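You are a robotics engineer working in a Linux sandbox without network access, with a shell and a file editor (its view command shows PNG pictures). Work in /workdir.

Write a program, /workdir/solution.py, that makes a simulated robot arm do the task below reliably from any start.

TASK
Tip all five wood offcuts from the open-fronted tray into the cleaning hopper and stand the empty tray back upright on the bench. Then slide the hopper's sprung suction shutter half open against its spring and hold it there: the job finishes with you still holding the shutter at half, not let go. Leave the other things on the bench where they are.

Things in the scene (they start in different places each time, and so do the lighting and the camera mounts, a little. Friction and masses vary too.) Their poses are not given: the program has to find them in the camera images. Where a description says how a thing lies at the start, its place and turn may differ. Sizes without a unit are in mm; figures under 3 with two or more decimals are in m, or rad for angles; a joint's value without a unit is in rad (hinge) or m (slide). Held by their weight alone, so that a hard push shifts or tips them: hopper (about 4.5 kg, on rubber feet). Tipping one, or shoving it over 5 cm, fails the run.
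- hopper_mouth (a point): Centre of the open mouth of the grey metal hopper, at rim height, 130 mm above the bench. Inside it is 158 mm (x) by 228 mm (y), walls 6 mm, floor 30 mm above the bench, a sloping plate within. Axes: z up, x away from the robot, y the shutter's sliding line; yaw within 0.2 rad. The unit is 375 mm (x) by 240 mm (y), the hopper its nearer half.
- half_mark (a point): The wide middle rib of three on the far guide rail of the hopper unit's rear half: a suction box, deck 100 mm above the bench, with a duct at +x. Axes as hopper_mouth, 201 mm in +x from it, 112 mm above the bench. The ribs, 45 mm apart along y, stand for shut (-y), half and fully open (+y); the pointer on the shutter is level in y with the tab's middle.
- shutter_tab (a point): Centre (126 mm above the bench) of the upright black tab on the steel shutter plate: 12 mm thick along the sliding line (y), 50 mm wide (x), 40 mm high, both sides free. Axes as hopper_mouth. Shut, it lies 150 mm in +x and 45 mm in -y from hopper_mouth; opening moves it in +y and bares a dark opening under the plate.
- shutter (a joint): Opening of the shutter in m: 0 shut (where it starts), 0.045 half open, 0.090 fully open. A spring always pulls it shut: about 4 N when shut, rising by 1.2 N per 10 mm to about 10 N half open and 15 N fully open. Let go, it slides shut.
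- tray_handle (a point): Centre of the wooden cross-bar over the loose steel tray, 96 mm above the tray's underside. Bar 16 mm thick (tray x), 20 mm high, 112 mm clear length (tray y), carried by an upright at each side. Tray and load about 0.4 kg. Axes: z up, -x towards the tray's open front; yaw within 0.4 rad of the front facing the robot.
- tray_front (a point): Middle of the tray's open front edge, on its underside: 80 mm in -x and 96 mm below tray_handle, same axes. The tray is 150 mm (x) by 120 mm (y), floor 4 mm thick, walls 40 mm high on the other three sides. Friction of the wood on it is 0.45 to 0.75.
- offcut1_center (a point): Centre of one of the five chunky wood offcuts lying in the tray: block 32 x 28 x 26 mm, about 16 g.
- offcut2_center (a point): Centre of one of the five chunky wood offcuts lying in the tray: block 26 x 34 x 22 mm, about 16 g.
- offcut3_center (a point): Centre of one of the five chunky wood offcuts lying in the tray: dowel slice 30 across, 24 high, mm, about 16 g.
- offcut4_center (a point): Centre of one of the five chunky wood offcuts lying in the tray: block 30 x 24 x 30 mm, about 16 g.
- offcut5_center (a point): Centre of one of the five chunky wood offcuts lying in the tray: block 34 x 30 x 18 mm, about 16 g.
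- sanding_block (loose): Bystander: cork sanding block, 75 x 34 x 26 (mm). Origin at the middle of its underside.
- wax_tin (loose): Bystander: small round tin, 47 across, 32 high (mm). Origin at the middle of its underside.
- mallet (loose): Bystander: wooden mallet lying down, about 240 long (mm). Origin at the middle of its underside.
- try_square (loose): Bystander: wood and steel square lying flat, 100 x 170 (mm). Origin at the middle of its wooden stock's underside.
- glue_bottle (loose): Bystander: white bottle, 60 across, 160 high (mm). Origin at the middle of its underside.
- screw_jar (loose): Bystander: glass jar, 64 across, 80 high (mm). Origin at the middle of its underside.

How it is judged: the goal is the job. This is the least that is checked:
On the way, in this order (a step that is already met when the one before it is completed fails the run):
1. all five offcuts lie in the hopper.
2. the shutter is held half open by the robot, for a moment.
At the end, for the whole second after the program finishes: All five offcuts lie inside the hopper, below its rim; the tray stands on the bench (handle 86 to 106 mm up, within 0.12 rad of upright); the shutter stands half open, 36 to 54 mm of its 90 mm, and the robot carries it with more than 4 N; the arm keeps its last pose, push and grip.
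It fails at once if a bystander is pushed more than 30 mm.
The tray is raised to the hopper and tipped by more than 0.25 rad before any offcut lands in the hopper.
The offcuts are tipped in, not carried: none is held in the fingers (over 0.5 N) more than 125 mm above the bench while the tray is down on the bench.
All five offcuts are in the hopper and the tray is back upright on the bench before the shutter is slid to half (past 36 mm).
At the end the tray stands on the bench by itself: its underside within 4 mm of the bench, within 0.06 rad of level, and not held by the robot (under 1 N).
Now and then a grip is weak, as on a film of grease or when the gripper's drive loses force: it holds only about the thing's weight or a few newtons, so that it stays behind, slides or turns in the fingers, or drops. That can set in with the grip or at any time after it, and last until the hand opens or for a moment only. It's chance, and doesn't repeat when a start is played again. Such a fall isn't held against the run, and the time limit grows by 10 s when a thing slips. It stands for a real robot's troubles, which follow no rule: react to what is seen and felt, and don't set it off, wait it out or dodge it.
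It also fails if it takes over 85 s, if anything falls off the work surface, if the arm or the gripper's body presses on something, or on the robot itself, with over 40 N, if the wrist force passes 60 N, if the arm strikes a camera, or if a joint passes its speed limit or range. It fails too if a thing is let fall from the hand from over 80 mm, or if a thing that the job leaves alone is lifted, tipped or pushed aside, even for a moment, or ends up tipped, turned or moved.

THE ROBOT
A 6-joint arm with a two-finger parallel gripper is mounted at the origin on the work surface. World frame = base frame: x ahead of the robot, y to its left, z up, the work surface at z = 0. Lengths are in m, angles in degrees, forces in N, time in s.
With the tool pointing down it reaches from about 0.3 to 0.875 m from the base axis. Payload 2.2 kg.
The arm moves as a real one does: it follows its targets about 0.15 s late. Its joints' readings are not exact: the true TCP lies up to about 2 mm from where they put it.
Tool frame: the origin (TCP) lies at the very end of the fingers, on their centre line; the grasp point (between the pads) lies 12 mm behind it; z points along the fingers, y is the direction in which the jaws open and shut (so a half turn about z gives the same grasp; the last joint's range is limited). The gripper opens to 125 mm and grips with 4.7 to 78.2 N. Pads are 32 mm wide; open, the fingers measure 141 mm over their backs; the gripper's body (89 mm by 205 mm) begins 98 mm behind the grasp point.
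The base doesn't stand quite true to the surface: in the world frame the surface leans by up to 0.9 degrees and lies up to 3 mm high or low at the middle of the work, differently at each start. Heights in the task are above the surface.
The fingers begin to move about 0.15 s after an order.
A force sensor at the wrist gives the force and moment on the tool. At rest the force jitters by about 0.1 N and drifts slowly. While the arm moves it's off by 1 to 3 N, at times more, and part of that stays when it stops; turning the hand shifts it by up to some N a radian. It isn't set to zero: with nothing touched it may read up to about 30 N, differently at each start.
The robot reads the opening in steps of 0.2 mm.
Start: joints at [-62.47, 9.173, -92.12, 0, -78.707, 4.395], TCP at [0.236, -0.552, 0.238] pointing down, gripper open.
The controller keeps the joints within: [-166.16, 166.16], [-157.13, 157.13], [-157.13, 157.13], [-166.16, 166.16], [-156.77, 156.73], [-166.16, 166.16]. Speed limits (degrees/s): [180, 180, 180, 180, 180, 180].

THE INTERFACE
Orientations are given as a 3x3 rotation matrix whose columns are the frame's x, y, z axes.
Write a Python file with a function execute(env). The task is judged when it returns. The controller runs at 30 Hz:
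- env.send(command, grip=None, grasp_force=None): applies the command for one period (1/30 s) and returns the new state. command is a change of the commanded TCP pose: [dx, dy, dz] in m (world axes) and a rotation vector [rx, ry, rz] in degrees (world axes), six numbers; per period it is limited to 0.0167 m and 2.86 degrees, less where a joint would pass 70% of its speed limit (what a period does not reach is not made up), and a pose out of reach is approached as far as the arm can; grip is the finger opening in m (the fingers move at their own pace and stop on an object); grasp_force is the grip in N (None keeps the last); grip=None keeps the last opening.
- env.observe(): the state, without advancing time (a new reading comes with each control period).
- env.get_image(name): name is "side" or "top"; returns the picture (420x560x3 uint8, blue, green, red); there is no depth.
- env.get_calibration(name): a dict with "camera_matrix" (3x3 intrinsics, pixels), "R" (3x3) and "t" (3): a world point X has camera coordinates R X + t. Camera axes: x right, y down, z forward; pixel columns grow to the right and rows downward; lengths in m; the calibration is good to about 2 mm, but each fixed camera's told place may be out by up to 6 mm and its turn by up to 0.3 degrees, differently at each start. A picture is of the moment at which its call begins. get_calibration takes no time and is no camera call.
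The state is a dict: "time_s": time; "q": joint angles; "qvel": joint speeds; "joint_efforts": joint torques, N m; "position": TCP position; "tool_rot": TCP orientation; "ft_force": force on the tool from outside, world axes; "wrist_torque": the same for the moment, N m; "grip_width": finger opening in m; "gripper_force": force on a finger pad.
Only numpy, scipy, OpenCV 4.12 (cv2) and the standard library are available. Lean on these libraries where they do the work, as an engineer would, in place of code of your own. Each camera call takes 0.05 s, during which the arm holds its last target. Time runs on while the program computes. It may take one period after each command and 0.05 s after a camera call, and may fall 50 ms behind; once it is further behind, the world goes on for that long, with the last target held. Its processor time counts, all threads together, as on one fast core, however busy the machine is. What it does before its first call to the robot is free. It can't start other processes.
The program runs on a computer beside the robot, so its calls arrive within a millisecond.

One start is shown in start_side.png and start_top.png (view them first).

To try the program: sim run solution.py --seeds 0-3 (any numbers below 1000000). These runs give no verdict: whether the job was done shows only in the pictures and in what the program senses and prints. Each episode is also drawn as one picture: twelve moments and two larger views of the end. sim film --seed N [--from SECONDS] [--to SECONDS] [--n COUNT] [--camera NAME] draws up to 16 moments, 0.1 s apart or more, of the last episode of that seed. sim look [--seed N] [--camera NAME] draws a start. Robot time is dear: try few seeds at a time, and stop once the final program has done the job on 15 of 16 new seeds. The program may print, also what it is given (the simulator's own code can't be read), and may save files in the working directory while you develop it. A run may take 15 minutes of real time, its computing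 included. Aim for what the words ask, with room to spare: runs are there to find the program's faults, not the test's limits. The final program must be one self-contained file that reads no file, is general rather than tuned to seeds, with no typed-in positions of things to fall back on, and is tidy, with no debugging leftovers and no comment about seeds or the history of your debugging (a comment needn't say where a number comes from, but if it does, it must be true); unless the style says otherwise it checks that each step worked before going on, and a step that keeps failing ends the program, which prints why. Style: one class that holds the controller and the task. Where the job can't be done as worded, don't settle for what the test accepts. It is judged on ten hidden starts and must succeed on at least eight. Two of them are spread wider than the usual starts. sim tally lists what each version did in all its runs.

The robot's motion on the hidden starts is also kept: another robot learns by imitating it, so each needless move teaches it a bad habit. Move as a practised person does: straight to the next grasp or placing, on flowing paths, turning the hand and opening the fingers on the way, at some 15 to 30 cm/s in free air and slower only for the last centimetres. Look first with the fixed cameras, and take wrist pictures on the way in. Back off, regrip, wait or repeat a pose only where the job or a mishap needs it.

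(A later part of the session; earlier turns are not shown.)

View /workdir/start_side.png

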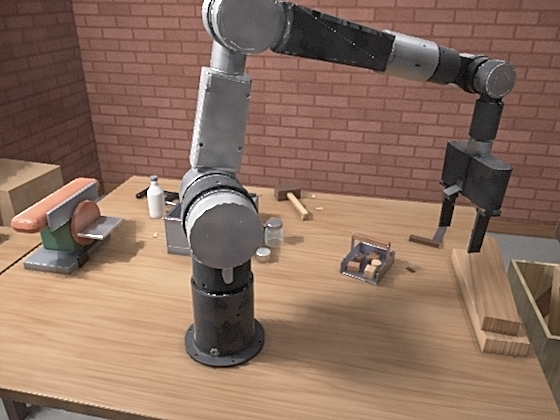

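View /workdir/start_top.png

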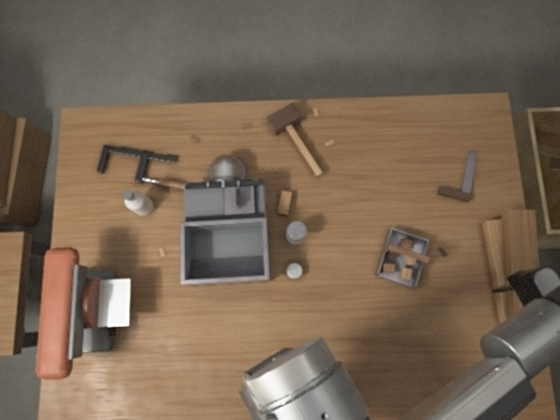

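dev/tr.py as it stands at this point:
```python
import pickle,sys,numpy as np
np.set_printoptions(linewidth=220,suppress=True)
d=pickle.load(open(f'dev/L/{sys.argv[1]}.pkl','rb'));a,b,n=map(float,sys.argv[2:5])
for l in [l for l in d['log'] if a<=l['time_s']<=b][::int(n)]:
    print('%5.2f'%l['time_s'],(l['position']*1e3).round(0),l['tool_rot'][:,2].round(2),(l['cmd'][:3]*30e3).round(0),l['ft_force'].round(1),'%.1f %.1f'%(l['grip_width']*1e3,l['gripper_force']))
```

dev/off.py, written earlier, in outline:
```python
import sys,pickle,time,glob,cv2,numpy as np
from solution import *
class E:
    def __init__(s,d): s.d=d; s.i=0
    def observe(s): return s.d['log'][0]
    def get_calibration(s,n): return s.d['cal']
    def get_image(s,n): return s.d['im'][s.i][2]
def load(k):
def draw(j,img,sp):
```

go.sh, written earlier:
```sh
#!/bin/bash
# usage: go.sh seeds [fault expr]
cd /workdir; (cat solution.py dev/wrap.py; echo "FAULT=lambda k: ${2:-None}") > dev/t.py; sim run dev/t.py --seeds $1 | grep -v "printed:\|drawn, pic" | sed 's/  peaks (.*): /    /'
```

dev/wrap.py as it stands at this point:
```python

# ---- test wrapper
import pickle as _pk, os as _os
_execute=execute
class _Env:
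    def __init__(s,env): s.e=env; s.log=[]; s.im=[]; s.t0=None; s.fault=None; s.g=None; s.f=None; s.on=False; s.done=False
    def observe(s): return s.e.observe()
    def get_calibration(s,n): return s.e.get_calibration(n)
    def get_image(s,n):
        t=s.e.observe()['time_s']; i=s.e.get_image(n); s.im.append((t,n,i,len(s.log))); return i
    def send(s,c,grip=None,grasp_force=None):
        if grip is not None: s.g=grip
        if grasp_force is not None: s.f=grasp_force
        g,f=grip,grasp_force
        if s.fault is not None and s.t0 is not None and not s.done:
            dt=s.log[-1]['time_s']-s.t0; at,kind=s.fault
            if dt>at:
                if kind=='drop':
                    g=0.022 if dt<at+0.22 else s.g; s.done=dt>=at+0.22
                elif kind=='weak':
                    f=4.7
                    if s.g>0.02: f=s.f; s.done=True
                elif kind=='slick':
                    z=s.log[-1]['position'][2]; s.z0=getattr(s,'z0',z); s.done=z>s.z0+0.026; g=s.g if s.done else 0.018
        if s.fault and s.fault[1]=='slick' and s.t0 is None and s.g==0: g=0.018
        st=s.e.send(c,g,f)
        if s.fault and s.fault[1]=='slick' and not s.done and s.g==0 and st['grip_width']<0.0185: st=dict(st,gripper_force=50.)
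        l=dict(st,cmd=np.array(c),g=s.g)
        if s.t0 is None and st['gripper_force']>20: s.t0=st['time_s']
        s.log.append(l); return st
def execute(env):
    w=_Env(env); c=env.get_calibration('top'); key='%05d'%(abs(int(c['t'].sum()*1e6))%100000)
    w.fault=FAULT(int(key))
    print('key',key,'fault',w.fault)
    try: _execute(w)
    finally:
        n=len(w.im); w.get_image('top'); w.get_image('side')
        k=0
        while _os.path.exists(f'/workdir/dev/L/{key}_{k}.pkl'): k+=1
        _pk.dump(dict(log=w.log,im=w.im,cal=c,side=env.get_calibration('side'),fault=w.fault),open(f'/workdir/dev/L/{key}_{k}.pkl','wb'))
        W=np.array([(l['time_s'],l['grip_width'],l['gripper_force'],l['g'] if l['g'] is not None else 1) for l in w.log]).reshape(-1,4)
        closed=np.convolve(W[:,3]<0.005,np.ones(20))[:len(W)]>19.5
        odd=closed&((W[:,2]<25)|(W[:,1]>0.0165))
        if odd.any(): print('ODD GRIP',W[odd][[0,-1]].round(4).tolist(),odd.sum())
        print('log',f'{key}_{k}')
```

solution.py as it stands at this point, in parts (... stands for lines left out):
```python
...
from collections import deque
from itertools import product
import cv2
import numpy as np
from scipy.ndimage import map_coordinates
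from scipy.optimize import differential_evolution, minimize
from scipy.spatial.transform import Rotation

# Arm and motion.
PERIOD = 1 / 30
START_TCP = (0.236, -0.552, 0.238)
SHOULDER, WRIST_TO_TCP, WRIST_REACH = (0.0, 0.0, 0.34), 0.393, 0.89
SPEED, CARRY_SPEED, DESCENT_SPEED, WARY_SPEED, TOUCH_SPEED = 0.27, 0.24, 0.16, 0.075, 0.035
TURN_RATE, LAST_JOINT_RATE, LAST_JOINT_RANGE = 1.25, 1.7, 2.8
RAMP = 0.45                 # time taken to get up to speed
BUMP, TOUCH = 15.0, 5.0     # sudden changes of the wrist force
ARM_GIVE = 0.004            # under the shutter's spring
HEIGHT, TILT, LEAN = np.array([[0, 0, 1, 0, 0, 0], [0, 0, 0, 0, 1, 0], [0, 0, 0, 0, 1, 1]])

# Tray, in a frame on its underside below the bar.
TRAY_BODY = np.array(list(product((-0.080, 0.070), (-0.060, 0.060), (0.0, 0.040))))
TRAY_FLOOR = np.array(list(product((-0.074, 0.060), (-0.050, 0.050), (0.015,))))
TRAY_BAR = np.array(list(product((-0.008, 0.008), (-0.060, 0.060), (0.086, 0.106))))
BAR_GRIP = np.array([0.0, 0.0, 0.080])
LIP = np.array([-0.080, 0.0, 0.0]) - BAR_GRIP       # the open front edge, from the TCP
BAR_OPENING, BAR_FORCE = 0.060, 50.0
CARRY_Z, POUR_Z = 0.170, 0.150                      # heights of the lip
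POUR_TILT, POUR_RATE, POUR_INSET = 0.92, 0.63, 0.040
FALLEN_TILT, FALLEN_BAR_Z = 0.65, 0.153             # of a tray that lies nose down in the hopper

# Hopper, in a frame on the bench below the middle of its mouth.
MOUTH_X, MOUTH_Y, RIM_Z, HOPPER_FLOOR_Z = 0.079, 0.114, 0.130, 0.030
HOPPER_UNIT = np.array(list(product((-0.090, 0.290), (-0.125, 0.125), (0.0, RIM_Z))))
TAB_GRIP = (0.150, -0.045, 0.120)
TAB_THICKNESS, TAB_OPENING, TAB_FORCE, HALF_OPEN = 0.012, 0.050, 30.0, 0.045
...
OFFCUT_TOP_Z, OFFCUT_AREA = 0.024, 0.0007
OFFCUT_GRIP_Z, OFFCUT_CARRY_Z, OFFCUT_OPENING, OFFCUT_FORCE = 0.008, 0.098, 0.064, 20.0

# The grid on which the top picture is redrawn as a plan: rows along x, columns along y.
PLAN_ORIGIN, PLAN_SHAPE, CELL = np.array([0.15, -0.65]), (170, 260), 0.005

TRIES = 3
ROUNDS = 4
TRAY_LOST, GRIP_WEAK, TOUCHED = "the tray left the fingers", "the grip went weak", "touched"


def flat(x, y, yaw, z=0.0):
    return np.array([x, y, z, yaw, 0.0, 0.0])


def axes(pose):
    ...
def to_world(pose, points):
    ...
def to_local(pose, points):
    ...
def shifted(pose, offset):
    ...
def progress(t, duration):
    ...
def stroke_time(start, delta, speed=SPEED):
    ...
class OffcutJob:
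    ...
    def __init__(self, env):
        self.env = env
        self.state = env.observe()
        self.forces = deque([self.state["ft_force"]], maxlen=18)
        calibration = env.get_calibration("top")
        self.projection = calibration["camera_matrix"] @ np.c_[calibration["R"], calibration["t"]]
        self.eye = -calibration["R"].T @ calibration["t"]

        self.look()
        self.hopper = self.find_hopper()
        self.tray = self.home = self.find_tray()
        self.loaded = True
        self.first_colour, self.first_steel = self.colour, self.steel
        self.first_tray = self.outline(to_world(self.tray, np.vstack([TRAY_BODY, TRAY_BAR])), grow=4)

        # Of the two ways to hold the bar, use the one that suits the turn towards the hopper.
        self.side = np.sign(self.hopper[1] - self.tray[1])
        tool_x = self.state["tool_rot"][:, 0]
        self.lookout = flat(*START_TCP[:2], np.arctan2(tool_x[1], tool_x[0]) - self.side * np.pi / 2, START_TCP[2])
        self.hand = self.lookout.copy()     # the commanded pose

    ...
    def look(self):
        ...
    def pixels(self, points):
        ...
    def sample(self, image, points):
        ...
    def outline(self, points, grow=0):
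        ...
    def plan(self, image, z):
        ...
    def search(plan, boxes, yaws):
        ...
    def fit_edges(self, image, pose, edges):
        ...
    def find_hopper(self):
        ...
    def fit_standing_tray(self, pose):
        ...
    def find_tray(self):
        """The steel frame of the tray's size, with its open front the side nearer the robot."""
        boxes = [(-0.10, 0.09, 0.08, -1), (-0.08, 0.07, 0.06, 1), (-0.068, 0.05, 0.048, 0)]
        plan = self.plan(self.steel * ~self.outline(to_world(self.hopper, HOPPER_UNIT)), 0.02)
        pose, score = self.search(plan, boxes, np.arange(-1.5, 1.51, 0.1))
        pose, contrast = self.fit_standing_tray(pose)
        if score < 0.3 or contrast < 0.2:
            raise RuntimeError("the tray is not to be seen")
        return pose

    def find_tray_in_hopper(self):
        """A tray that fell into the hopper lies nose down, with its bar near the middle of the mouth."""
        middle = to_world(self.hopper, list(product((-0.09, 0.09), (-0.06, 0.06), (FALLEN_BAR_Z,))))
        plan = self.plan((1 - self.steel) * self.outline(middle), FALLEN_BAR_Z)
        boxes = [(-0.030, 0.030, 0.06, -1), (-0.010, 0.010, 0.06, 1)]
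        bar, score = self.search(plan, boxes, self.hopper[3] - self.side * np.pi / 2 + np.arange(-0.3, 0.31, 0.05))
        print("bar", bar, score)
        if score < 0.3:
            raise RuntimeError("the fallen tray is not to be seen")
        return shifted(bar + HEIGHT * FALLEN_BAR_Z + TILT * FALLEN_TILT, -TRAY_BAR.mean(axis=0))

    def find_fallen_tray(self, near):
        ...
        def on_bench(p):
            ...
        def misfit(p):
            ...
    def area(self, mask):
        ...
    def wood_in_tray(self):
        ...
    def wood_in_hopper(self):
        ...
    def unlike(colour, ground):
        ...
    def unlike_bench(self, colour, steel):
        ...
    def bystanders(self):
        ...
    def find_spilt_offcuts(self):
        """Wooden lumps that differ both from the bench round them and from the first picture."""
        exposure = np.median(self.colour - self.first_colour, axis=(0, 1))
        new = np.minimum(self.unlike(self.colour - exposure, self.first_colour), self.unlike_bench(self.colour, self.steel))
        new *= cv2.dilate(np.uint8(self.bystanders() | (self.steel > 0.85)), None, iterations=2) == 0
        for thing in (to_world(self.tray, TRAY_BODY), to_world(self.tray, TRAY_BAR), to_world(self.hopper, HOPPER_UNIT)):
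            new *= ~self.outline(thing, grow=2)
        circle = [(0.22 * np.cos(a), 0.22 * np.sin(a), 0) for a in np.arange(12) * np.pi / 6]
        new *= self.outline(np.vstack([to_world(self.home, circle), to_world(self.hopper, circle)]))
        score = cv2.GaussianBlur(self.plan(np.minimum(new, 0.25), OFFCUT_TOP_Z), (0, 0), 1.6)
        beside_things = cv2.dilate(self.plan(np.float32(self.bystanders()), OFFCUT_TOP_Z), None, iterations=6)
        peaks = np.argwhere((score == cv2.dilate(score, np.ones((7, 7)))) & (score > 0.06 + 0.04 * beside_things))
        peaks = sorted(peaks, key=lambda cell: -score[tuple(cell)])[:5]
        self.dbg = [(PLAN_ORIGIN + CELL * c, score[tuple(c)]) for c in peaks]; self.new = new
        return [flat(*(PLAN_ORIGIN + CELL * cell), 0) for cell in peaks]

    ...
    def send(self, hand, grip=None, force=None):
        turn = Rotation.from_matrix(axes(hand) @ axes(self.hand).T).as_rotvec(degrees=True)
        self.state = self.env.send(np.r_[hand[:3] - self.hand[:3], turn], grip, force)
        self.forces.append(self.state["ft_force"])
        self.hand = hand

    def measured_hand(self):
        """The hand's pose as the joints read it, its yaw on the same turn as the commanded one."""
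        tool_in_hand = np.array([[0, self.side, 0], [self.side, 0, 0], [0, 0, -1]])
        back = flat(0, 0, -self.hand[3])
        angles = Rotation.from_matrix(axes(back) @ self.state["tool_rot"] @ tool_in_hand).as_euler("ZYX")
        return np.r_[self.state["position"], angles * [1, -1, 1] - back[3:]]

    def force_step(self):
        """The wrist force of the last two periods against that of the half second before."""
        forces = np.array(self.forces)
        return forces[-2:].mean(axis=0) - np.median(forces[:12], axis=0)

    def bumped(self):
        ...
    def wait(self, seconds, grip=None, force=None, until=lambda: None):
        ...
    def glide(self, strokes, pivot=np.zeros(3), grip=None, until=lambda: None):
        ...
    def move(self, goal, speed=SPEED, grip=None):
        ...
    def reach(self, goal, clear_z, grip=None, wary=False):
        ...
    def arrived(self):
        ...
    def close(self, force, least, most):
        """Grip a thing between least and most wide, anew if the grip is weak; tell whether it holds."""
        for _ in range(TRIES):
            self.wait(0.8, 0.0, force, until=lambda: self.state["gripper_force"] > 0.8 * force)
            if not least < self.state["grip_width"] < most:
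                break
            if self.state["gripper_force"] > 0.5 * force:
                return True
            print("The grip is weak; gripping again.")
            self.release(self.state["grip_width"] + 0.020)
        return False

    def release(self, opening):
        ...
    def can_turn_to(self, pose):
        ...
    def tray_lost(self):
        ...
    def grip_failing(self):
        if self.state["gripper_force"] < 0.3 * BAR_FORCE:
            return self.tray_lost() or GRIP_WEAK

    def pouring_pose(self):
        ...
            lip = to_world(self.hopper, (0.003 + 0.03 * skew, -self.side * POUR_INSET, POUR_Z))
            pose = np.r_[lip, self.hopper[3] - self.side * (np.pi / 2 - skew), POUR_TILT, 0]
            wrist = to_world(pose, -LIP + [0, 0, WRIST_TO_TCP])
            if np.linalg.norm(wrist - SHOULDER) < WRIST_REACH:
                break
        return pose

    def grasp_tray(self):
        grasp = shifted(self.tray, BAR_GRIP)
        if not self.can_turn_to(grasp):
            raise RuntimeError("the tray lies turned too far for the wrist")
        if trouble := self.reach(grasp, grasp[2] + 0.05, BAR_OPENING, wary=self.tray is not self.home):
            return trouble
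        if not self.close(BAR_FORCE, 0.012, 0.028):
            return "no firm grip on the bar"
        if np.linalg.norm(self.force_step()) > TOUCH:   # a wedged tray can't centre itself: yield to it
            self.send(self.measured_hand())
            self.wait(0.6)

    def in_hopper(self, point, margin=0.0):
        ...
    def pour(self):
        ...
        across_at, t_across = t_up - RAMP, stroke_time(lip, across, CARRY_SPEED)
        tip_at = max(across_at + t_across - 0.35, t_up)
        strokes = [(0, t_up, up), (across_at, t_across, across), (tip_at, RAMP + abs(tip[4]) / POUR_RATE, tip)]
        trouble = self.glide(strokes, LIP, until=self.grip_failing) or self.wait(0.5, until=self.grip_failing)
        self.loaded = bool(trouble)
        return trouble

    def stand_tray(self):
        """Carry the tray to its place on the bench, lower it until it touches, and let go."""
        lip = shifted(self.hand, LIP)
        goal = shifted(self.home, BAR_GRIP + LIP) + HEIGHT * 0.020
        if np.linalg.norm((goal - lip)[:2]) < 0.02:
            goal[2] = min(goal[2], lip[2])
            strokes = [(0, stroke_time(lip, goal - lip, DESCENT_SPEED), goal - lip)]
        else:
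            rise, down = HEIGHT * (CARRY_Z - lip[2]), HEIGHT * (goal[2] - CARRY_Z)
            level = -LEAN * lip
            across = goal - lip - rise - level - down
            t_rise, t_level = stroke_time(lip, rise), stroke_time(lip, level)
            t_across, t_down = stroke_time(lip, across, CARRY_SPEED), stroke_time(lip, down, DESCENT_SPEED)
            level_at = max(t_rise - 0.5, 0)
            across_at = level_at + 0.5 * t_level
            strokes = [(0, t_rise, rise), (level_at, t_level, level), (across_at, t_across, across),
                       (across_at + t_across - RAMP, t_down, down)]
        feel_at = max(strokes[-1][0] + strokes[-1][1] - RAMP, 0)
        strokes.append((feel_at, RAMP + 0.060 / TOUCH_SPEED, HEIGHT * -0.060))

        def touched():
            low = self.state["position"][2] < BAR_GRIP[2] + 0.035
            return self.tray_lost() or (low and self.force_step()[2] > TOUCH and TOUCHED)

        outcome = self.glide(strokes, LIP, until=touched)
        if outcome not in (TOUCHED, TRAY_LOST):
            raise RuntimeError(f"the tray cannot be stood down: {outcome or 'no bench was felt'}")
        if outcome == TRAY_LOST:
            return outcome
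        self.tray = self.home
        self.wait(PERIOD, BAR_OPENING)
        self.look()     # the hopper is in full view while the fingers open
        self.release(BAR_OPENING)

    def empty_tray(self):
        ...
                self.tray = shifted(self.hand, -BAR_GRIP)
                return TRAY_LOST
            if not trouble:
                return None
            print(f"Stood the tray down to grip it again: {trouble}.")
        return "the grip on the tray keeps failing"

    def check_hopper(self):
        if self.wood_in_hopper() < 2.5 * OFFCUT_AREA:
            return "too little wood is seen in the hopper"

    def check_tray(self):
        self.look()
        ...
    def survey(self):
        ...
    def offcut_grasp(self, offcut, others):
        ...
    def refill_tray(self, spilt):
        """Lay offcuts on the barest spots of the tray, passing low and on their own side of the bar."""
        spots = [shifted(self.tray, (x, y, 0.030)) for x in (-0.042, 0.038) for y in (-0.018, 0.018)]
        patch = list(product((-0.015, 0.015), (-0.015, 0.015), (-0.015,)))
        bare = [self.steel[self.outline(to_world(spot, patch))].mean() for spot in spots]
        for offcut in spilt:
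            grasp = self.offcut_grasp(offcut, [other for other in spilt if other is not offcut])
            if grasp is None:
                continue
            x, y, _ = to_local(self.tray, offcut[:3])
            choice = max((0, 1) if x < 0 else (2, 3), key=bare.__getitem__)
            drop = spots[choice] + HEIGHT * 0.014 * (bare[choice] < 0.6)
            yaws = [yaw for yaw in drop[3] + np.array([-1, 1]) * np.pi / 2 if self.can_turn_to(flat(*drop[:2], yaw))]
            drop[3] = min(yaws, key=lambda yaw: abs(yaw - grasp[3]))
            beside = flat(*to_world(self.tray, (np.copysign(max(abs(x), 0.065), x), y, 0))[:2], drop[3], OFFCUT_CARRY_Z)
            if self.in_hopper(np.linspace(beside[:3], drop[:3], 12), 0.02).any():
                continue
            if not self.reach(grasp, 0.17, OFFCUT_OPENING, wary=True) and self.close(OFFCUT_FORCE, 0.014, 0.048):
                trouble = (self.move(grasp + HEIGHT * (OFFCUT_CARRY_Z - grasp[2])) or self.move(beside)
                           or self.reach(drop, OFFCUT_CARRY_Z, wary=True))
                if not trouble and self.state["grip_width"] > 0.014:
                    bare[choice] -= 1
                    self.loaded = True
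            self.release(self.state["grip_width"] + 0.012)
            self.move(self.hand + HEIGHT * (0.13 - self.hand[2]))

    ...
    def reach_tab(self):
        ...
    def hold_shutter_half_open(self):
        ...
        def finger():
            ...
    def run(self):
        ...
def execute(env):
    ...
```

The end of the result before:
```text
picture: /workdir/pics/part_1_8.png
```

```bash
cd /workdir; python3 dev/tr.py 88806_2 16.95 18.2 1; echo; python3 dev/tr.py 99990_3 5.8 7 2;  python3 - <<'E'
import pickle,numpy as np,glob
for f in sorted(glob.glob('dev/L/*.pkl')):
    d=pickle.load(open(f,'rb'))
    if d['fault']: continue
    F=np.array([l['gripper_force'] for l in d['log']]);W=np.array([l['grip_width'] for l in d['log']]);G=np.array([1 if l['g'] is None else l['g'] for l in d['log']])
    i=np.argmax(F>40);j=i+np.argmax(G[i:]>0.01); print(f,F[i:j].min().round(1),F[i:j].max().round(1),W[i:j].max())
E
```

View /workdir/pics/part_1_8.png

```text
16.95 [437. -37.  79.] [-0. -0. -1.] [ 0.  0. 43.] [-5.6 -2.  -2.8] 15.8 50.0
16.98 [437. -37.  79.] [-0. -0. -1.] [ 0.  0. 68.] [-5.5 -2.  -3. ] 15.8 50.0
17.02 [437. -37.  79.] [-0. -0. -1.] [ 0.  0. 96.] [-4.2 -2.1 -5.5] 15.8 37.5
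17.05 [436. -37.  80.] [-0. -0. -1.] [  0.   0. 127.] [-3.8 -1.5 -5. ] 16.0 15.6
17.08 [434. -37.  81.] [-0. -0. -1.] [  0.   0. 158.] [-5.4 -2.  -5.7] 16.0 12.4
17.12 [433. -37.  83.] [-0.01  0.   -1.  ] [ -74.    6. -502.] [-7.6 -2.  -5.8] 16.0 11.7
17.15 [434. -37.  86.] [-0.01 -0.   -1.  ] [0. 0. 0.] [-8.8 -1.8 -2.5] 16.0 11.5
17.18 [436. -37.  87.] [-0. -0. -1.] [0. 0. 0.] [-4.2 -2.2  0.1] 16.0 11.5
17.22 [437. -37.  87.] [ 0. -0. -1.] [0. 0. 0.] [-3.6 -2.2  0.9] 16.0 11.5
17.25 [436. -37.  85.] [-0. -0. -1.] [0. 0. 1.] [-4.4 -2.7 -2.2] 16.0 11.5
17.28 [435. -37.  83.] [-0.  0. -1.] [0. 0. 8.] [-6.9 -1.3 -2.7] 16.0 11.5
17.32 [435. -37.  83.] [-0.  0. -1.] [ 0.  0. 22.] [-5.9 -0.7 -2. ] 16.0 11.5
17.35 [435. -37.  82.] [-0.  0. -1.] [ 0.  0. 43.] [-5.4 -1.1 -1.8] 16.0 11.5
17.38 [435. -37.  82.] [-0. -0. -1.] [ 0.  0. 68.] [-5.5 -1.2 -2. ] 16.0 11.5
17.42 [435. -37.  82.] [-0.  0. -1.] [ 0.  0. 96.] [-5.1 -1.6 -3.7] 16.0 11.5
17.45 [434. -37.  82.] [-0. -0. -1.] [  0.   0. 127.] [-4.  -1.7 -5.2] 16.0 11.5
17.48 [433. -37.  83.] [-0.01 -0.   -1.  ] [  0.   0. 158.] [-4.1 -1.9 -5.5] 16.0 11.5
17.52 [432. -37.  85.] [-0.01 -0.   -1.  ] [  0.   0. 188.] [-6.3 -1.3 -5.7] 16.0 11.5
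17.55 [431. -37.  87.] [-0.01  0.   -1.  ] [  0.   0. 215.] [-6.6 -1.1 -6.1] 16.0 11.5
17.58 [430. -37.  92.] [-0.01 -0.   -1.  ] [  0.   0. 238.] [-6.1 -1.3 -6.1] 16.0 11.5
17.62 [431. -37.  97.] [-0.01  0.   -1.  ] [  0.   0. 255.] [-5.8 -2.3 -5.3] 16.0 11.5
17.65 [432. -37. 104.] [-0.01 -0.   -1.  ] [  0.   0. 266.] [-4.8 -3.6 -4.7] 16.0 11.5
17.68 [432. -37. 111.] [-0.01 -0.   -1.  ] [  0.   0. 270.] [-4.6 -2.5 -3.9] 14.4 0.0
17.72 [433. -37. 119.] [-0.01 -0.   -1.  ] [  0.   0. 270.] [-4.  -1.2 -3.8] 7.1 0.0
17.75 [433. -37. 127.] [-0.01 -0.   -1.  ] [  -49.     5. -1092.] [-3.9 -2.  -2.3] 3.5 0.0
17.78 [434. -37. 135.] [-0.01 -0.   -1.  ] [0. 0. 0.] [-7.  -1.9  1.2] 1.8 0.0
17.82 [438. -37. 141.] [ 0. -0. -1.] [0. 0. 0.] [-5.  -3.3  3.9] 0.8 0.0
17.85 [439. -36. 142.] [ 0.01 -0.   -1.  ] [0. 0. 0.] [-2.2 -1.7  2. ] 0.4 0.0
17.88 [438. -37. 141.] [ 0. -0. -1.] [0. 0. 0.] [-4.  -1.2 -1.9] 0.4 0.0
17.92 [434. -36. 139.] [-0.01  0.   -1.  ] [0. 0. 0.] [-7.7 -1.7 -4.8] 1.6 0.0
17.95 [433. -36. 138.] [-0.01  0.   -1.  ] [0. 0. 0.] [-7.1 -1.6 -4.4] 6.5 0.0
17.98 [433. -37. 138.] [-0.01 -0.   -1.  ] [0. 0. 0.] [-5.6 -2.1 -3.4] 13.6 0.0
18.02 [433. -37. 138.] [-0.01 -0.   -1.  ] [0. 0. 1.] [-4.9 -1.9 -2.5] 21.7 0.0
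18.05 [433. -37. 138.] [-0.01 -0.   -1.  ] [0. 0. 8.] [-5.  -2.2 -2.1] 30.3 0.0
18.08 [433. -37. 138.] [-0.01 -0.   -1.  ] [ 0.  0. 23.] [-5.4 -2.2 -2.8] 39.4 0.0
18.12 [433. -37. 137.] [-0.01 -0.   -1.  ] [ 0.  0. 43.] [-5.3 -2.  -3.6] 48.3 0.0
18.15 [432. -37. 137.] [-0.01 -0.   -1.  ] [ 0.  0. 68.] [-5.3 -2.1 -3. ] 54.2 0.0
18.18 [432. -37. 138.] [-0.01 -0.   -1.  ] [ 0.  0. 97.] [-5.  -2.4 -2.8] 57.1 0.0

 5.81 [531. 210.  83.] [-0. -0. -1.] [  5. -12.  93.] [ 1.8 -7.8  0.4] 57.5 0.0
 5.88 [530. 209.  85.] [-0. -0. -1.] [  0.   0. 147.] [ 1.9 -7.6 -0.2] 59.3 0.0
 5.94 [530. 209.  90.] [-0. -0. -1.] [  0.   0. 167.] [ 1.2 -8.2 -1.7] 59.9 0.0
 6.01 [530. 210.  99.] [-0. -0. -1.] [  0.   0. 143.] [ 2.2 -7.5  0.7] 59.9 0.0
 6.08 [532. 210. 110.] [ 0.  0. -1.] [ 0.  0. 87.] [ 2.2 -8.1  0.5] 60.1 0.0
 6.14 [533. 211. 120.] [ 0.  0. -1.] [ 0.  0. 29.] [ 1.2 -7.7  1.9] 60.1 0.0
 6.21 [533. 211. 127.] [ 0.01  0.   -1.  ] [0. 0. 1.] [ 2.2 -7.1  2.2] 60.1 0.0
 6.28 [533. 211. 130.] [ 0.  0. -1.] [ 0.  0. -8.] [ 2.1 -7.2  2.2] 58.9 0.0
 6.34 [532. 210. 130.] [ 0.  0. -1.] [  0.   0. -33.] [ 1.9 -7.4  1.3] 46.9 0.0
 6.41 [531. 210. 130.] [ 0.  0. -1.] [  0.   0. -68.] [ 1.8 -7.8  0.4] 30.7 0.0
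 6.47 [532. 211. 129.] [ 0.  0. -1.] [   0.    0. -103.] [ 1.9 -7.3  2.7] 24.2 0.0
 6.54 [533. 211. 126.] [ 0.  0. -1.] [   0.    0. -127.] [ 2.6 -7.   1.7] 29.6 0.0
 6.61 [533. 211. 119.] [ 0.  0. -1.] [   0.    0. -133.] [ 3.1 -8.1  2.4] 44.7 0.0
 6.67 [532. 210. 110.] [ 0. -0. -1.] [   0.    0. -118.] [ 2.2 -8.2  1.2] 56.1 0.0
 6.74 [531. 210. 101.] [-0. -0. -1.] [  0.   0. -88.] [ 0.8 -8.8  0.7] 59.1 0.0
 6.81 [531. 209.  93.] [-0. -0. -1.] [  0.   0. -51.] [ 1.9 -8.3  0.5] 59.7 0.0
 6.88 [531. 209.  87.] [-0. -0. -1.] [  0.   0. -19.] [ 2.3 -8.3 -0.2] 59.9 0.0
 6.94 [531. 209.  83.] [-0. -0. -1.] [ 0.  0. -2.] [ 1.7 -8.2  0.3] 59.9 0.0
dev/L/25568_0.pkl 50.0 50.1 0.01576
dev/L/37926_0.pkl 49.8 50.0 0.01576
dev/L/37926_1.pkl 49.8 49.9 0.01576
dev/L/46709_0.pkl 49.9 50.0 0.01576
dev/L/50257_0.pkl 28.2 50.1 0.015957
dev/L/50257_1.pkl 50.0 50.4 0.015957
dev/L/57392_0.pkl 49.9 50.0 0.01576
dev/L/72053_0.pkl 25.9 50.1 0.015957
dev/L/72053_1.pkl 50.0 50.0 0.01576
dev/L/72996_0.pkl 50.0 50.0 0.01576
dev/L/79368_0.pkl 49.9 50.0 0.01576
dev/L/82890_0.pkl 50.0 50.0 0.01576
dev/L/88806_0.pkl 50.0 50.0 0.01576
dev/L/91110_0.pkl 49.9 50.0 0.01576
dev/L/96868_0.pkl 50.0 50.0 0.01576
dev/L/96868_1.pkl 29.5 50.0 0.015957
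dev/L/99990_0.pkl 50.0 50.1 0.01576
```

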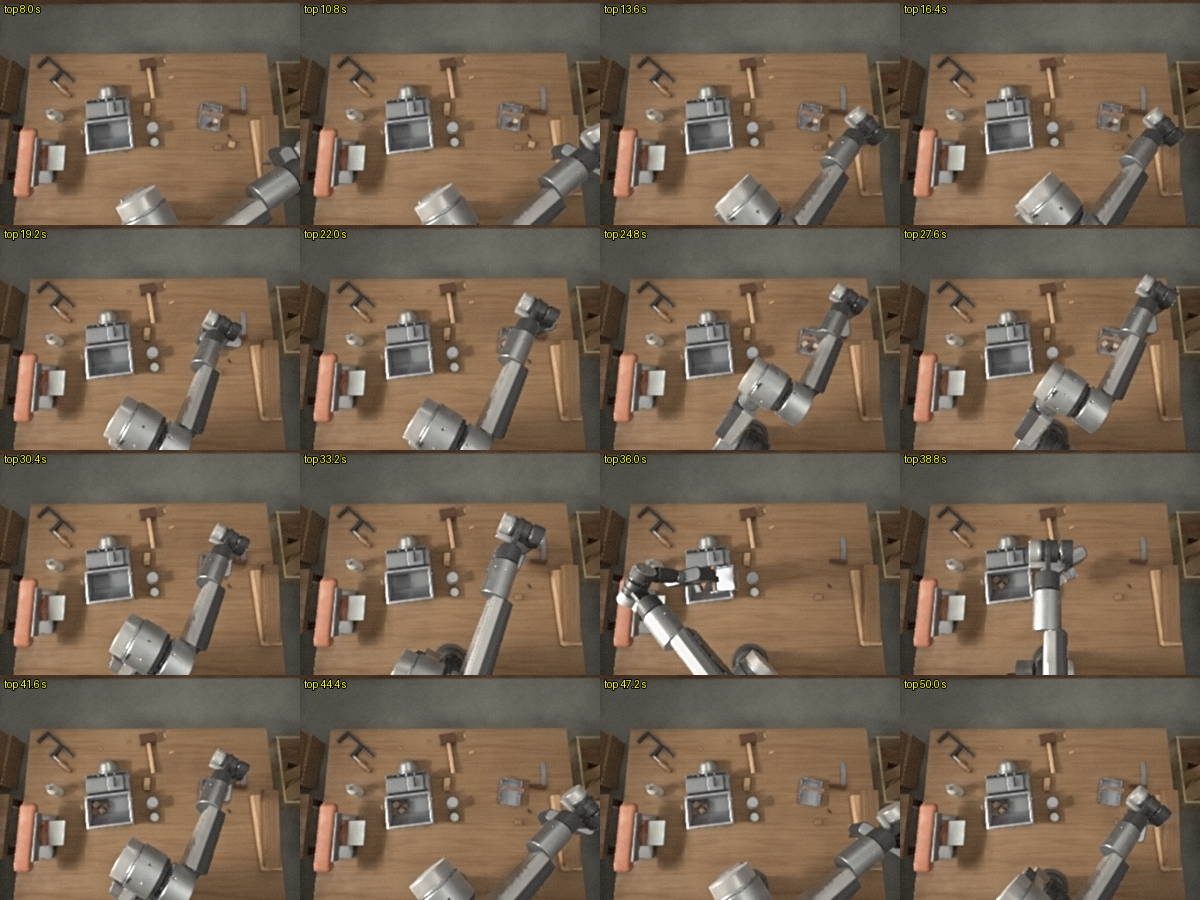

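```bash
cd /workdir; python3 - <<'E'
import pickle,numpy as np,glob
np.set_printoptions(linewidth=220,suppress=True)
for f in ('50257_0','72053_0','96868_1','99990_3'):
    d=pickle.load(open(f'dev/L/{f}.pkl','rb')); L=d['log']
    F=np.array([l['gripper_force'] for l in L]);G=np.array([1 if l['g'] is None else l['g'] for l in L])
    i=np.argmax(F>40);j=i+np.argmax(G[i:]>0.01); w=i+np.where(F[i:j]<48)[0]
    print(f,'grip at',L[i]['time_s'],'weak',L[w[0]]['time_s'],L[w[-1]]['time_s'],'release',L[j]['time_s'],'z pick',L[i]['position'][2].round(4),'z down',L[j]['position'][2].round(4))
    for l in L[w[0]-2:min(w[-1]+4,w[0]+16)]: print('   %5.2f'%l['time_s'],(l['position']*1e3).round(0),l['ft_force'].round(1),'%.1f %.1f'%(l['grip_width']*1e3,l['gripper_force']))
E
```

```text
50257_0 grip at 4.0667 weak 5.0667 5.1 release 12.8667 z pick 0.0812 z down 0.0852
    5.00 [ 519. -184.  228.] [ 4.9 10.7  5. ] 15.8 50.0
    5.03 [ 520. -182.  234.] [4.6 8.5 4.5] 15.8 50.0
    5.07 [ 520. -180.  238.] [6.  8.9 4.4] 15.8 40.7
    5.10 [ 521. -178.  242.] [ 6.7 10.1  4. ] 16.0 28.2
    5.13 [ 521. -175.  245.] [ 4.7 10.   3. ] 15.8 50.0
    5.17 [ 522. -172.  247.] [ 4.7 10.9  3.6] 15.8 50.0
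    5.20 [ 522. -169.  248.] [ 4.8 11.6  3. ] 15.8 50.0
72053_0 grip at 3.5 weak 3.8667 3.9 release 13.0333 z pick 0.0813 z down 0.0873
    3.80 [ 438. -310.   83.] [ -4.9   7.  -11.5] 15.8 50.0
    3.83 [ 436. -310.   85.] [ -4.9   7.7 -12.2] 15.8 50.0
    3.87 [ 436. -309.   90.] [ -5.9   8.  -10.4] 16.0 29.4
    3.90 [ 437. -310.   95.] [ -3.9   7.3 -10.7] 16.0 25.9
    3.93 [ 438. -311.  102.] [-3.1  6.4 -9.8] 15.8 50.0
    3.97 [ 439. -311.  110.] [-2.3  7.1 -8.7] 15.8 50.0
    4.00 [ 440. -312.  118.] [-2.1  6.6 -7.9] 15.8 50.0
96868_1 grip at 5.2583 weak 6.7917 6.825 release 13.4917 z pick 0.0808 z down 0.0886
    6.72 [425. 382. 132.] [-2.1 13.2  0.2] 15.8 50.0
    6.76 [422. 381. 132.] [-1.3 14.3 -0.2] 15.8 50.0
    6.79 [419. 380. 132.] [ 0.5 14.8  1.8] 15.8 32.7
    6.83 [416. 379. 132.] [-0.9 15.5  3.2] 16.0 29.5
    6.86 [412. 378. 132.] [-2.1 15.7 -0.7] 15.8 50.0
    6.89 [409. 376. 132.] [-2.7 15.1  0. ] 15.8 50.0
    6.92 [406. 374. 132.] [-2.9 15.7  0. ] 15.8 50.0
99990_3 grip at 4.6917 weak 4.8917 4.9583 release 5.4583 z pick 0.081 z down 0.083
    4.83 [532. 210.  81.] [ 1.5 -7.6  2. ] 15.8 50.0
    4.86 [532. 210.  81.] [ 1.5 -7.6  2.4] 15.8 50.0
    4.89 [532. 210.  81.] [ 2.1 -7.4  1.1] 15.8 37.5
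    4.92 [532. 210.  81.] [ 3.9 -6.9 -1.7] 16.0 17.5
    4.96 [531. 209.  82.] [ 3.1 -7.1 -1.7] 16.0 14.5
    4.99 [529. 209.  83.] [ 2.5 -7.6 -4.4] 15.8 50.1
    5.03 [528. 208.  86.] [-1.2 -8.5 -1.2] 15.8 49.9
    5.06 [530. 209.  87.] [ 0.8 -8.1 -0.3] 15.8 49.9
```

```bash
cd /workdir; cat > dev/chk2.py <<'E'
import sys; sys.path.insert(0,'dev')
from off import *
for k in range(16):
    d=pickle.load(open(f'dev/s{k}.pkl','rb')); e=E(dict(log=[d['state']],cal=d['top_cal'],im=[(0,0,d['top'][0])])); j=OffcutJob(e)
    boxes = [(-0.10, 0.09, 0.08, -1), (-0.08, 0.07, 0.06, 1), (-0.068, 0.05, 0.048, 0)];ys=np.arange(-1.5,1.51,.1)
    p,c=j.search(j.plan(j.steel*~j.first_tray* ~j.outline(to_world(j.hopper, HOPPER_UNIT)),.02),boxes,ys)
    print(k,p[[0,1,3]].round(2),round(c,2),round(j.fit_standing_tray(p)[1],2))
for f in sorted(glob.glob('dev/L/*_0.pkl')):
    k=f[6:-4]; d,e,j=load(k); L=d['log']
    F=np.array([l['gripper_force'] for l in L]);G=np.array([1 if l['g'] is None else l['g'] for l in L]); i=np.argmax(F>40);n=i+np.argmax(G[i:]>0.01)
    r=[]
    for e.i in (1,2):
        j.look(); t=time.time(); j.find_spilt_offcuts(); t=time.time()-t; r.append([(p.round(2).tolist(),round(float(s),2)) for p,s in j.dbg])
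    print(k,'slid %.1f'%((L[n]['position'][2]-L[i]['position'][2])*1e3),round(t,3),r)
E
python3 dev/chk2.py
```

```text
0 [ 0.32  0.54 -0.2 ] 0.38 0.23
1 [ 0.15 -0.65 -1.2 ] 0.38 0.08
2 [ 1.  -0.4  1.5] 0.4 0.08
3 [ 0.15 -0.65 -1.1 ] 0.39 0.12
4 [ 1.   -0.05 -1.5 ] 0.42 0.09
5 [ 0.15 -0.65 -1.2 ] 0.42 0.12
6 [1.   0.48 1.5 ] 0.37 0.1
7 [ 0.16 -0.65 -0.5 ] 0.43 0.05
8 [ 0.32  0.54 -0.2 ] 0.36 0.25
9 [ 0.34  0.57 -1.5 ] 0.37 0.14
10 [ 0.31  0.54 -0.2 ] 0.41 0.25
11 [ 1.   -0.37 -1.5 ] 0.41 0.1
12 [ 0.15 -0.65 -1.  ] 0.41 0.13
13 [ 0.34  0.57 -1.5 ] 0.37 0.16
14 [ 0.7   0.55 -1.5 ] 0.46 0.25
15 [ 0.15 -0.65 -1.  ] 0.39 0.08
25568_0 slid -0.0 0.041 [[([0.39, 0.35], 0.1), ([0.32, 0.28], 0.1), ([0.62, 0.31], 0.07), ([0.6, 0.36], 0.06)], [([0.27, -0.18], 0.12), ([0.32, -0.2], 0.12), ([0.3, -0.19], 0.12), ([0.31, 0.14], 0.11)]]
37926_0 slid 0.3 0.04 [[([0.4, 0.3], 0.09), ([0.68, 0.32], 0.09), ([0.64, 0.46], 0.08), ([0.49, 0.37], 0.07)], [([0.23, -0.09], 0.08)]]
46709_0 slid -0.0 0.041 [[([0.7, -0.29], 0.21), ([0.57, -0.09], 0.2), ([0.44, -0.23], 0.19), ([0.38, -0.22], 0.17), ([0.64, -0.11], 0.15)], [([0.27, 0.12], 0.14)]]
50257_0 slid 4.0 0.042 [[([0.4, -0.16], 0.22), ([0.43, -0.05], 0.11), ([0.57, -0.28], 0.1), ([0.68, -0.24], 0.08), ([0.32, -0.2], 0.08)], [([0.27, 0.08], 0.1)]]
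57392_0 slid -0.0 0.046 [[([0.49, 0.23], 0.11), ([0.68, 0.28], 0.09), ([0.7, 0.15], 0.08), ([0.38, 0.16], 0.06)], [([0.22, -0.16], 0.1)]]
72053_0 slid 6.0 0.038 [[([0.32, -0.32], 0.24), ([0.36, -0.23], 0.19), ([0.38, -0.38], 0.18), ([0.45, -0.44], 0.11), ([0.46, -0.48], 0.08)], [([0.26, 0.12], 0.09)]]
72996_0 slid -0.0 0.043 [[([0.75, 0.21], 0.14), ([0.38, 0.1], 0.08), ([0.76, 0.17], 0.08), ([0.64, 0.35], 0.06), ([0.57, 0.34], 0.06)], [([0.48, 0.17], 0.21), ([0.43, 0.2], 0.18)]]
79368_0 slid -0.1 0.039 [[([0.32, -0.26], 0.15), ([0.29, 0.09], 0.12), ([0.39, -0.29], 0.12), ([0.27, 0.05], 0.11), ([0.66, -0.5], 0.1)], [([0.28, 0.12], 0.1), ([0.24, 0.11], 0.09)]]
82890_0 slid -0.0 0.044 [[([0.29, 0.18], 0.13), ([0.28, 0.15], 0.11), ([0.62, -0.24], 0.11), ([0.45, -0.36], 0.08), ([0.66, -0.46], 0.08)], [([0.29, 0.17], 0.14), ([0.33, 0.18], 0.14)]]
88806_0 slid -0.1 0.041 [[([0.4, -0.31], 0.18), ([0.45, -0.2], 0.16), ([0.55, -0.41], 0.09), ([0.33, -0.34], 0.06), ([0.67, -0.42], 0.06)], [([0.23, 0.12], 0.07)]]
91110_0 slid -0.0 0.044 [[([0.73, 0.22], 0.1), ([0.7, 0.35], 0.09), ([0.52, 0.28], 0.08), ([0.44, 0.21], 0.08)], [([0.3, -0.08], 0.08), ([0.34, -0.09], 0.08), ([0.32, -0.23], 0.06)]]
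96868_0 slid 0.0 0.041 [[([0.57, 0.45], 0.17), ([0.51, 0.48], 0.14), ([0.25, 0.37], 0.11), ([0.32, 0.45], 0.1), ([0.48, 0.55], 0.06)], [([0.18, -0.14], 0.14), ([0.2, -0.3], 0.06)]]
99990_0 slid 0.7 0.041 [[([0.42, 0.27], 0.14), ([0.32, 0.19], 0.11), ([0.62, 0.27], 0.1), ([0.6, 0.32], 0.09), ([0.62, 0.23], 0.07)], [([0.2, -0.16], 0.11), ([0.24, -0.18], 0.11)]]
```

```bash
cd /workdir; python3 - <<'E'
s=open('solution.py').read()
def rep(a,b,n=1):
    global s
    assert s.count(a)==n,(a,s.count(a)); s=s.replace(a,b)
def between(a,b,new):
    global s
    i=s.index(a); j=s.index(b,i); s=s[:i]+new+s[j:]
rep("BAR_GRIP = np.array([0.0, 0.0, 0.080])","BAR_GRIP = np.array([0.0, 0.0, 0.075])")
rep("0.65, 0.153 ","0.65, 0.162 ")
rep("0.16, 0.075, 0.035","0.16, 0.085, 0.035")
between("        plan = self.plan(self.steel * ~self.outline(to_world(self.hopper, HOPPER_UNIT)), 0.02)","    def find_tray_in_hopper",'''        steel = self.steel * ~self.outline(to_world(self.hopper, HOPPER_UNIT))
        for _ in range(2 * TRIES):
            pose, _ = self.search(self.plan(steel, 0.02), boxes, np.arange(-1.5, 1.51, 0.1))
            steel = steel * ~self.outline(to_world(pose, TRAY_BODY), grow=3)
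            pose, contrast = self.fit_standing_tray(pose)
            if contrast > 0.3 and 0.3 < np.linalg.norm(pose[:2]) < 0.875:
                return pose
        raise RuntimeError("the tray is not to be seen")

''')
rep('''self.forces = deque([self.state["ft_force"]], maxlen=18)''','''self.forces = deque([self.state["ft_force"]] * 90, maxlen=90)
        self.pad_forces = deque(maxlen=3)''')
rep('''        self.forces.append(self.state["ft_force"])
''','''        self.forces.append(self.state["ft_force"])
        self.pad_forces.append(self.state["gripper_force"])
''')
between("    def force_step","    def wait",'''    def force_step(self, periods=18):
        """The wrist force of the last two periods against its usual value over some before."""
        forces = np.array(self.forces)
        return forces[-2:].mean(axis=0) - np.median(forces[-periods:-6], axis=0)

    def bumped(self):
        """A sudden force, unless it is only the return to what was felt earlier."""
        if min(np.linalg.norm(self.force_step(periods)) for periods in (18, 90)) > BUMP:
            return "the hand bumped into something"

''')
rep('''        if self.state["gripper_force"] < 0.3 * BAR_FORCE:
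            return self.tray_lost() or GRIP_WEAK
''','''        """A dip of a period or two lets the bar slide only a few mm; a longer one needs a new grip."""
        return self.tray_lost() or (GRIP_WEAK if max(self.pad_forces) < 0.7 * BAR_FORCE else None)
''')
rep('''if self.state["gripper_force"] > 0.5 * force:''','''if self.state["gripper_force"] > 0.8 * force:''')
rep('''        if trouble := self.reach(grasp, grasp[2] + 0.05, BAR_OPENING, wary=self.tray is not self.home):
            return trouble
''','''        if self.is_over(self.tray):
            trouble = self.move(grasp, WARY_SPEED, BAR_OPENING)
        else:
            trouble = self.reach(grasp, grasp[2] + 0.05, BAR_OPENING, wary=self.tray is not self.home)
        if trouble:
            return trouble
''')
rep('''    def grasp_tray(self):''','''    def is_over(self, tray):
        return np.linalg.norm(self.hand[:2] - to_world(tray, BAR_GRIP)[:2]) < 0.02

    def grasp_tray(self):''')
between("    def stand_tray","    def check_hopper",'''    def stand_tray(self, place):
        """Carry the tray to a place, lower it until it touches, and let go."""
        lip, grasp = shifted(self.hand, LIP), shifted(place, BAR_GRIP)
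        goal = shifted(grasp, LIP) + HEIGHT * 0.022
        if self.is_over(place):
            goal[2] = min(goal[2], lip[2])
            strokes = [(0, stroke_time(lip, goal - lip, DESCENT_SPEED), goal - lip)]
        else:
            rise, down = HEIGHT * (CARRY_Z - lip[2]), HEIGHT * (goal[2] - CARRY_Z)
            level = -LEAN * lip
            across = goal - lip - rise - level - down
            t_rise, t_level = stroke_time(lip, rise), stroke_time(lip, level)
            t_across, t_down = stroke_time(lip, across, CARRY_SPEED), stroke_time(lip, down, DESCENT_SPEED)
            level_at = max(t_rise - 0.5, 0)
            across_at = level_at + 0.5 * t_level
            strokes = [(0, t_rise, rise), (level_at, t_level, level), (across_at, t_across, across),
                       (across_at + t_across - RAMP, t_down, down)]
        feel_at = max(strokes[-1][0] + strokes[-1][1] - RAMP, 0)
        strokes.append((feel_at, RAMP + 0.055 / TOUCH_SPEED, HEIGHT * -0.055))

        def landed():
            height = self.state["position"][2] - grasp[2]
            if not self.is_over(place) or height > 0.035:
                return self.tray_lost()
            # A weak grip lets the bar slide, so that the landing can't be felt.
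            if self.force_step()[2] > TOUCH or (self.grip_failing() and height < 0.002):
                return LANDED
            return self.tray_lost()

        outcome = self.glide(strokes, LIP, until=landed)
        if outcome == TRAY_LOST:
            return outcome
        if outcome != LANDED:
            raise RuntimeError(f"the tray cannot be stood down: {outcome or 'no bench was felt'}")
        self.tray = place
        self.wait(PERIOD, BAR_OPENING)
        self.look()     # the hopper is in full view while the fingers open
        self.release(BAR_OPENING)

    def empty_tray(self):
        """Take the tray, pour it if it is loaded and stand it down; grip anew if the grip fails."""
        for _ in range(TRIES):
            if trouble := self.grasp_tray():
                return trouble
            grip_z = self.hand[2]
            trouble = self.pour() if self.loaded else None
            place = self.tray if trouble and self.is_over(self.tray) else self.home
            if trouble == TRAY_LOST or self.stand_tray(place) == TRAY_LOST:
                if not self.is_over(self.tray) or self.hand[2] > grip_z + 0.07:
                    self.tray = shifted(self.hand, -BAR_GRIP)
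                    return TRAY_LOST
                self.release(BAR_OPENING)
                trouble = "it stayed behind"
            if not trouble:
                return None
            print(f"Gripping the tray again: {trouble}.")
        return "the grip on the tray keeps failing"

''')
rep('GRIP_WEAK, TOUCHED = "the tray left the fingers", "the grip went weak", "touched"','GRIP_WEAK, LANDED = "the tray left the fingers", "the grip went weak", "the tray landed"')
between("            if not self.reach(grasp, 0.17","            self.release(self.state[\"grip_width\"] + 0.012)\n            self.move",'''            if self.reach(grasp, 0.16, OFFCUT_OPENING, wary=True) or not self.close(OFFCUT_FORCE, 0.014, 0.048):
                if self.state["grip_width"] < 0.005:
                    self.phantoms.append(offcut)
            elif not (self.move(grasp + HEIGHT * (OFFCUT_CARRY_Z - grasp[2])) or self.move(beside)):
                self.reach(drop, OFFCUT_CARRY_Z, wary=True)     # may stop early, on another offcut
                bare[choice] -= 1
                self.loaded = True
''')
rep('''        self.loaded = True
        self.first_colour''','''        self.loaded = True
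        self.phantoms = []      # places that looked like spilt offcuts and proved empty
        self.first_colour''')
rep('''        return [flat(*(PLAN_ORIGIN + CELL * cell), 0) for cell in peaks]''','''        places = [flat(*(PLAN_ORIGIN + CELL * cell), 0) for cell in peaks]
        return [place for place in places if all(np.linalg.norm(place - other) > 0.012 for other in self.phantoms)]''')
rep("score > 0.06 + 0.04 * beside_things","score > 0.066 + 0.03 * beside_things")
open('solution.py','w').write(s)
w=open('dev/wrap.py').read()
w=w.replace("n=len(w.im); w.get_image('top'); w.get_image('side')","""try: w.get_image('top'); w.get_image('side')
        except BaseException: pass""")
w=w.replace("W[:,2]<25","W[:,2]<np.where(W[:,1]>0.014,45,25)").replace("np.ones(20))[:len(W)]>19.5","np.ones(12))[:len(W)]>11.5")
open('dev/wrap.py','w').write(w)
E
dev/go.sh 1,2,4-9 "{91110:(0,'slick'),82890:(0.3,'weak'),88806:(0.35,'drop'),57392:(3.0,'drop'),46709:(0.9,'drop'),99990:(4.8,'drop'),79368:(0.6,'drop'),25568:(1.1,'drop')}[k]"
```

```text
seed 1: ran (39.48 s, 2.55 s of it while the program computed)
    {'wrist_N': 11.2, 'joint_speed': 0.66}
    key 91110 fault (0, 'slick')
    Taking a fresh look: the tray left the fingers.
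    fallen [ 0.61   0.233  0.    -0.445 -0.004  0.   ] -584.3241193646141
    spilt [] True
    Taking a fresh look: offcuts may have been spilt.
    fallen [ 0.605  0.234  0.    -0.417 -0.007  0.001] -1505.7581813883435
    spilt [] False
    Holding the shutter 43 mm open against 9.8 N.
    ODD GRIP [[4.925, 0.0195, 0.6427, 0.0], [5.725, 0.003, 0.0, 0.0]] 25
    log 91110_4
seed 2: ran (24.04 s, 0.11 s of it while the program computed)
    {'wrist_N': 11.31, 'joint_speed': 0.44}
    key 82890 fault (0.3, 'weak')
    Gripping the tray again: the grip went weak.
    Holding the shutter 44 mm open against 10.4 N.
    ODD GRIP [[3.5583, 0.016, 4.7026, 0.0], [5.1583, 0.016, 4.7036, 0.0]] 49
    log 82890_4
seed 4: ran (36.53 s, 2.42 s of it while the program computed)
    {'wrist_N': 18.91, 'joint_speed': 0.6}
    key 88806 fault (0.35, 'drop')
    Taking a fresh look: the tray left the fingers.
    fallen [ 0.51  -0.296  0.    -0.106 -0.    -0.001] -587.6077418003481
    spilt [] True
    Taking a fresh look: offcuts may have been spilt.
    fallen [ 0.506 -0.298  0.001 -0.078 -0.003 -0.008] -1521.5608503522624
    spilt [] False
    Holding the shutter 44 mm open against 10.0 N.
    ODD GRIP [[4.325, 0.0165, 0.0, 0.0], [4.6583, 0.0045, 0.0, 0.0]] 11
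    log 88806_3
seed 5: ran (34.03 s, 1.17 s of it while the program computed)
    {'wrist_N': 23.0, 'joint_speed': 0.65}
    key 57392 fault (3.0, 'drop')
    Taking a fresh look: the tray left the fingers.
    bar [ 0.395      -0.255       0.          1.48605768  0.          0.        ] 0.5588650107383728
    spilt [] True
    Taking a fresh look: offcuts may have been spilt.
    fallen [ 0.593  0.172  0.    -0.396  0.003  0.004] -1390.6262344043057
    spilt [] False
    Holding the shutter 44 mm open against 10.1 N.
    ODD GRIP [[7.8583, 0.0167, 0.0, 0.0], [8.1583, 0.0045, 0.0, 0.0]] 10
    log 57392_4
seed 6: ran (34.72 s, 1.98 s of it while the program computed)
    {'wrist_N': 14.43, 'joint_speed': 0.64}
    key 46709 fault (0.9, 'drop')
    Taking a fresh look: the tray left the fingers.
    fallen [ 0.593 -0.162  0.    -0.343  0.003 -0.002] -443.0475107376034
    spilt [] True
    Taking a fresh look: offcuts may have been spilt.
    fallen [ 0.593 -0.163  0.001 -0.299 -0.007  0.002] -1395.9997745595642
    spilt [] False
    Holding the shutter 44 mm open against 10.4 N.
    ODD GRIP [[4.9917, 0.0167, 0.0, 0.0], [5.2917, 0.0045, 0.0, 0.0]] 10
    log 46709_4
seed 7: ran (20.99 s, 0.17 s of it while the program computed)
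    {'wrist_N': 19.28, 'joint_speed': 0.6}
    key 99990 fault (4.8, 'drop')
    Holding the shutter 45 mm open against 10.5 N.
    ODD GRIP [[9.7583, 0.0165, 0.5159, 0.0], [13.4917, 0.0195, 49.8962, 0.0]] 113
    log 99990_4
seed 8: ran (69.97 s, 2.27 s of it while the program computed)
    {'wrist_N': 16.15, 'joint_speed': 0.55}
    key 79368 fault (0.6, 'drop')
    Taking a fresh look: the tray left the fingers.
    fallen [ 0.545 -0.384  0.002 -0.078 -0.017 -0.011] -1044.9119749039173
    spilt [(array([ 0.425, -0.395]), np.float32(0.21023409))] True
    Taking a fresh look: offcuts may have been spilt.
    fallen [ 0.545 -0.388  0.    -0.107  0.004  0.001] -1566.8316139553547
    spilt [(array([ 0.425, -0.36 ]), np.float32(0.108076535))] False
    Taking a fresh look: offcuts may have been spilt.
    fallen [ 0.544 -0.388  0.    -0.112 -0.    -0.001] -1562.44126331512
    spilt [] False
    Holding the shutter 44 mm open against 9.9 N.
    ODD GRIP [[4.5583, 0.0167, 0.0, 0.0], [54.875, 0.0158, 25.6945, 0.0]] 248
    log 79368_3
seed 9: ran (48.33 s, 1.97 s of it while the program computed)
    {'wrist_N': 18.24, 'joint_speed': 0.51}
    key 25568 fault (1.1, 'drop')
    Taking a fresh look: the tray left the fingers.
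    fallen [ 0.515  0.191  0.001  0.394 -0.012 -0.001] -1017.5543707084934
    spilt [(array([0.35, 0.14]), np.float32(0.07012951))] True
    Taking a fresh look: offcuts may have been spilt.
    fallen [ 0.521  0.195  0.001  0.411 -0.007  0.012] -1543.6810880658304
    spilt [] False
    Holding the shutter 45 mm open against 10.2 N.
    ODD GRIP [[6.1833, 0.0167, 0.0, 0.0], [23.2333, 0.0323, 19.8055, 0.0]] 139
    log 25568_4
8 run
```

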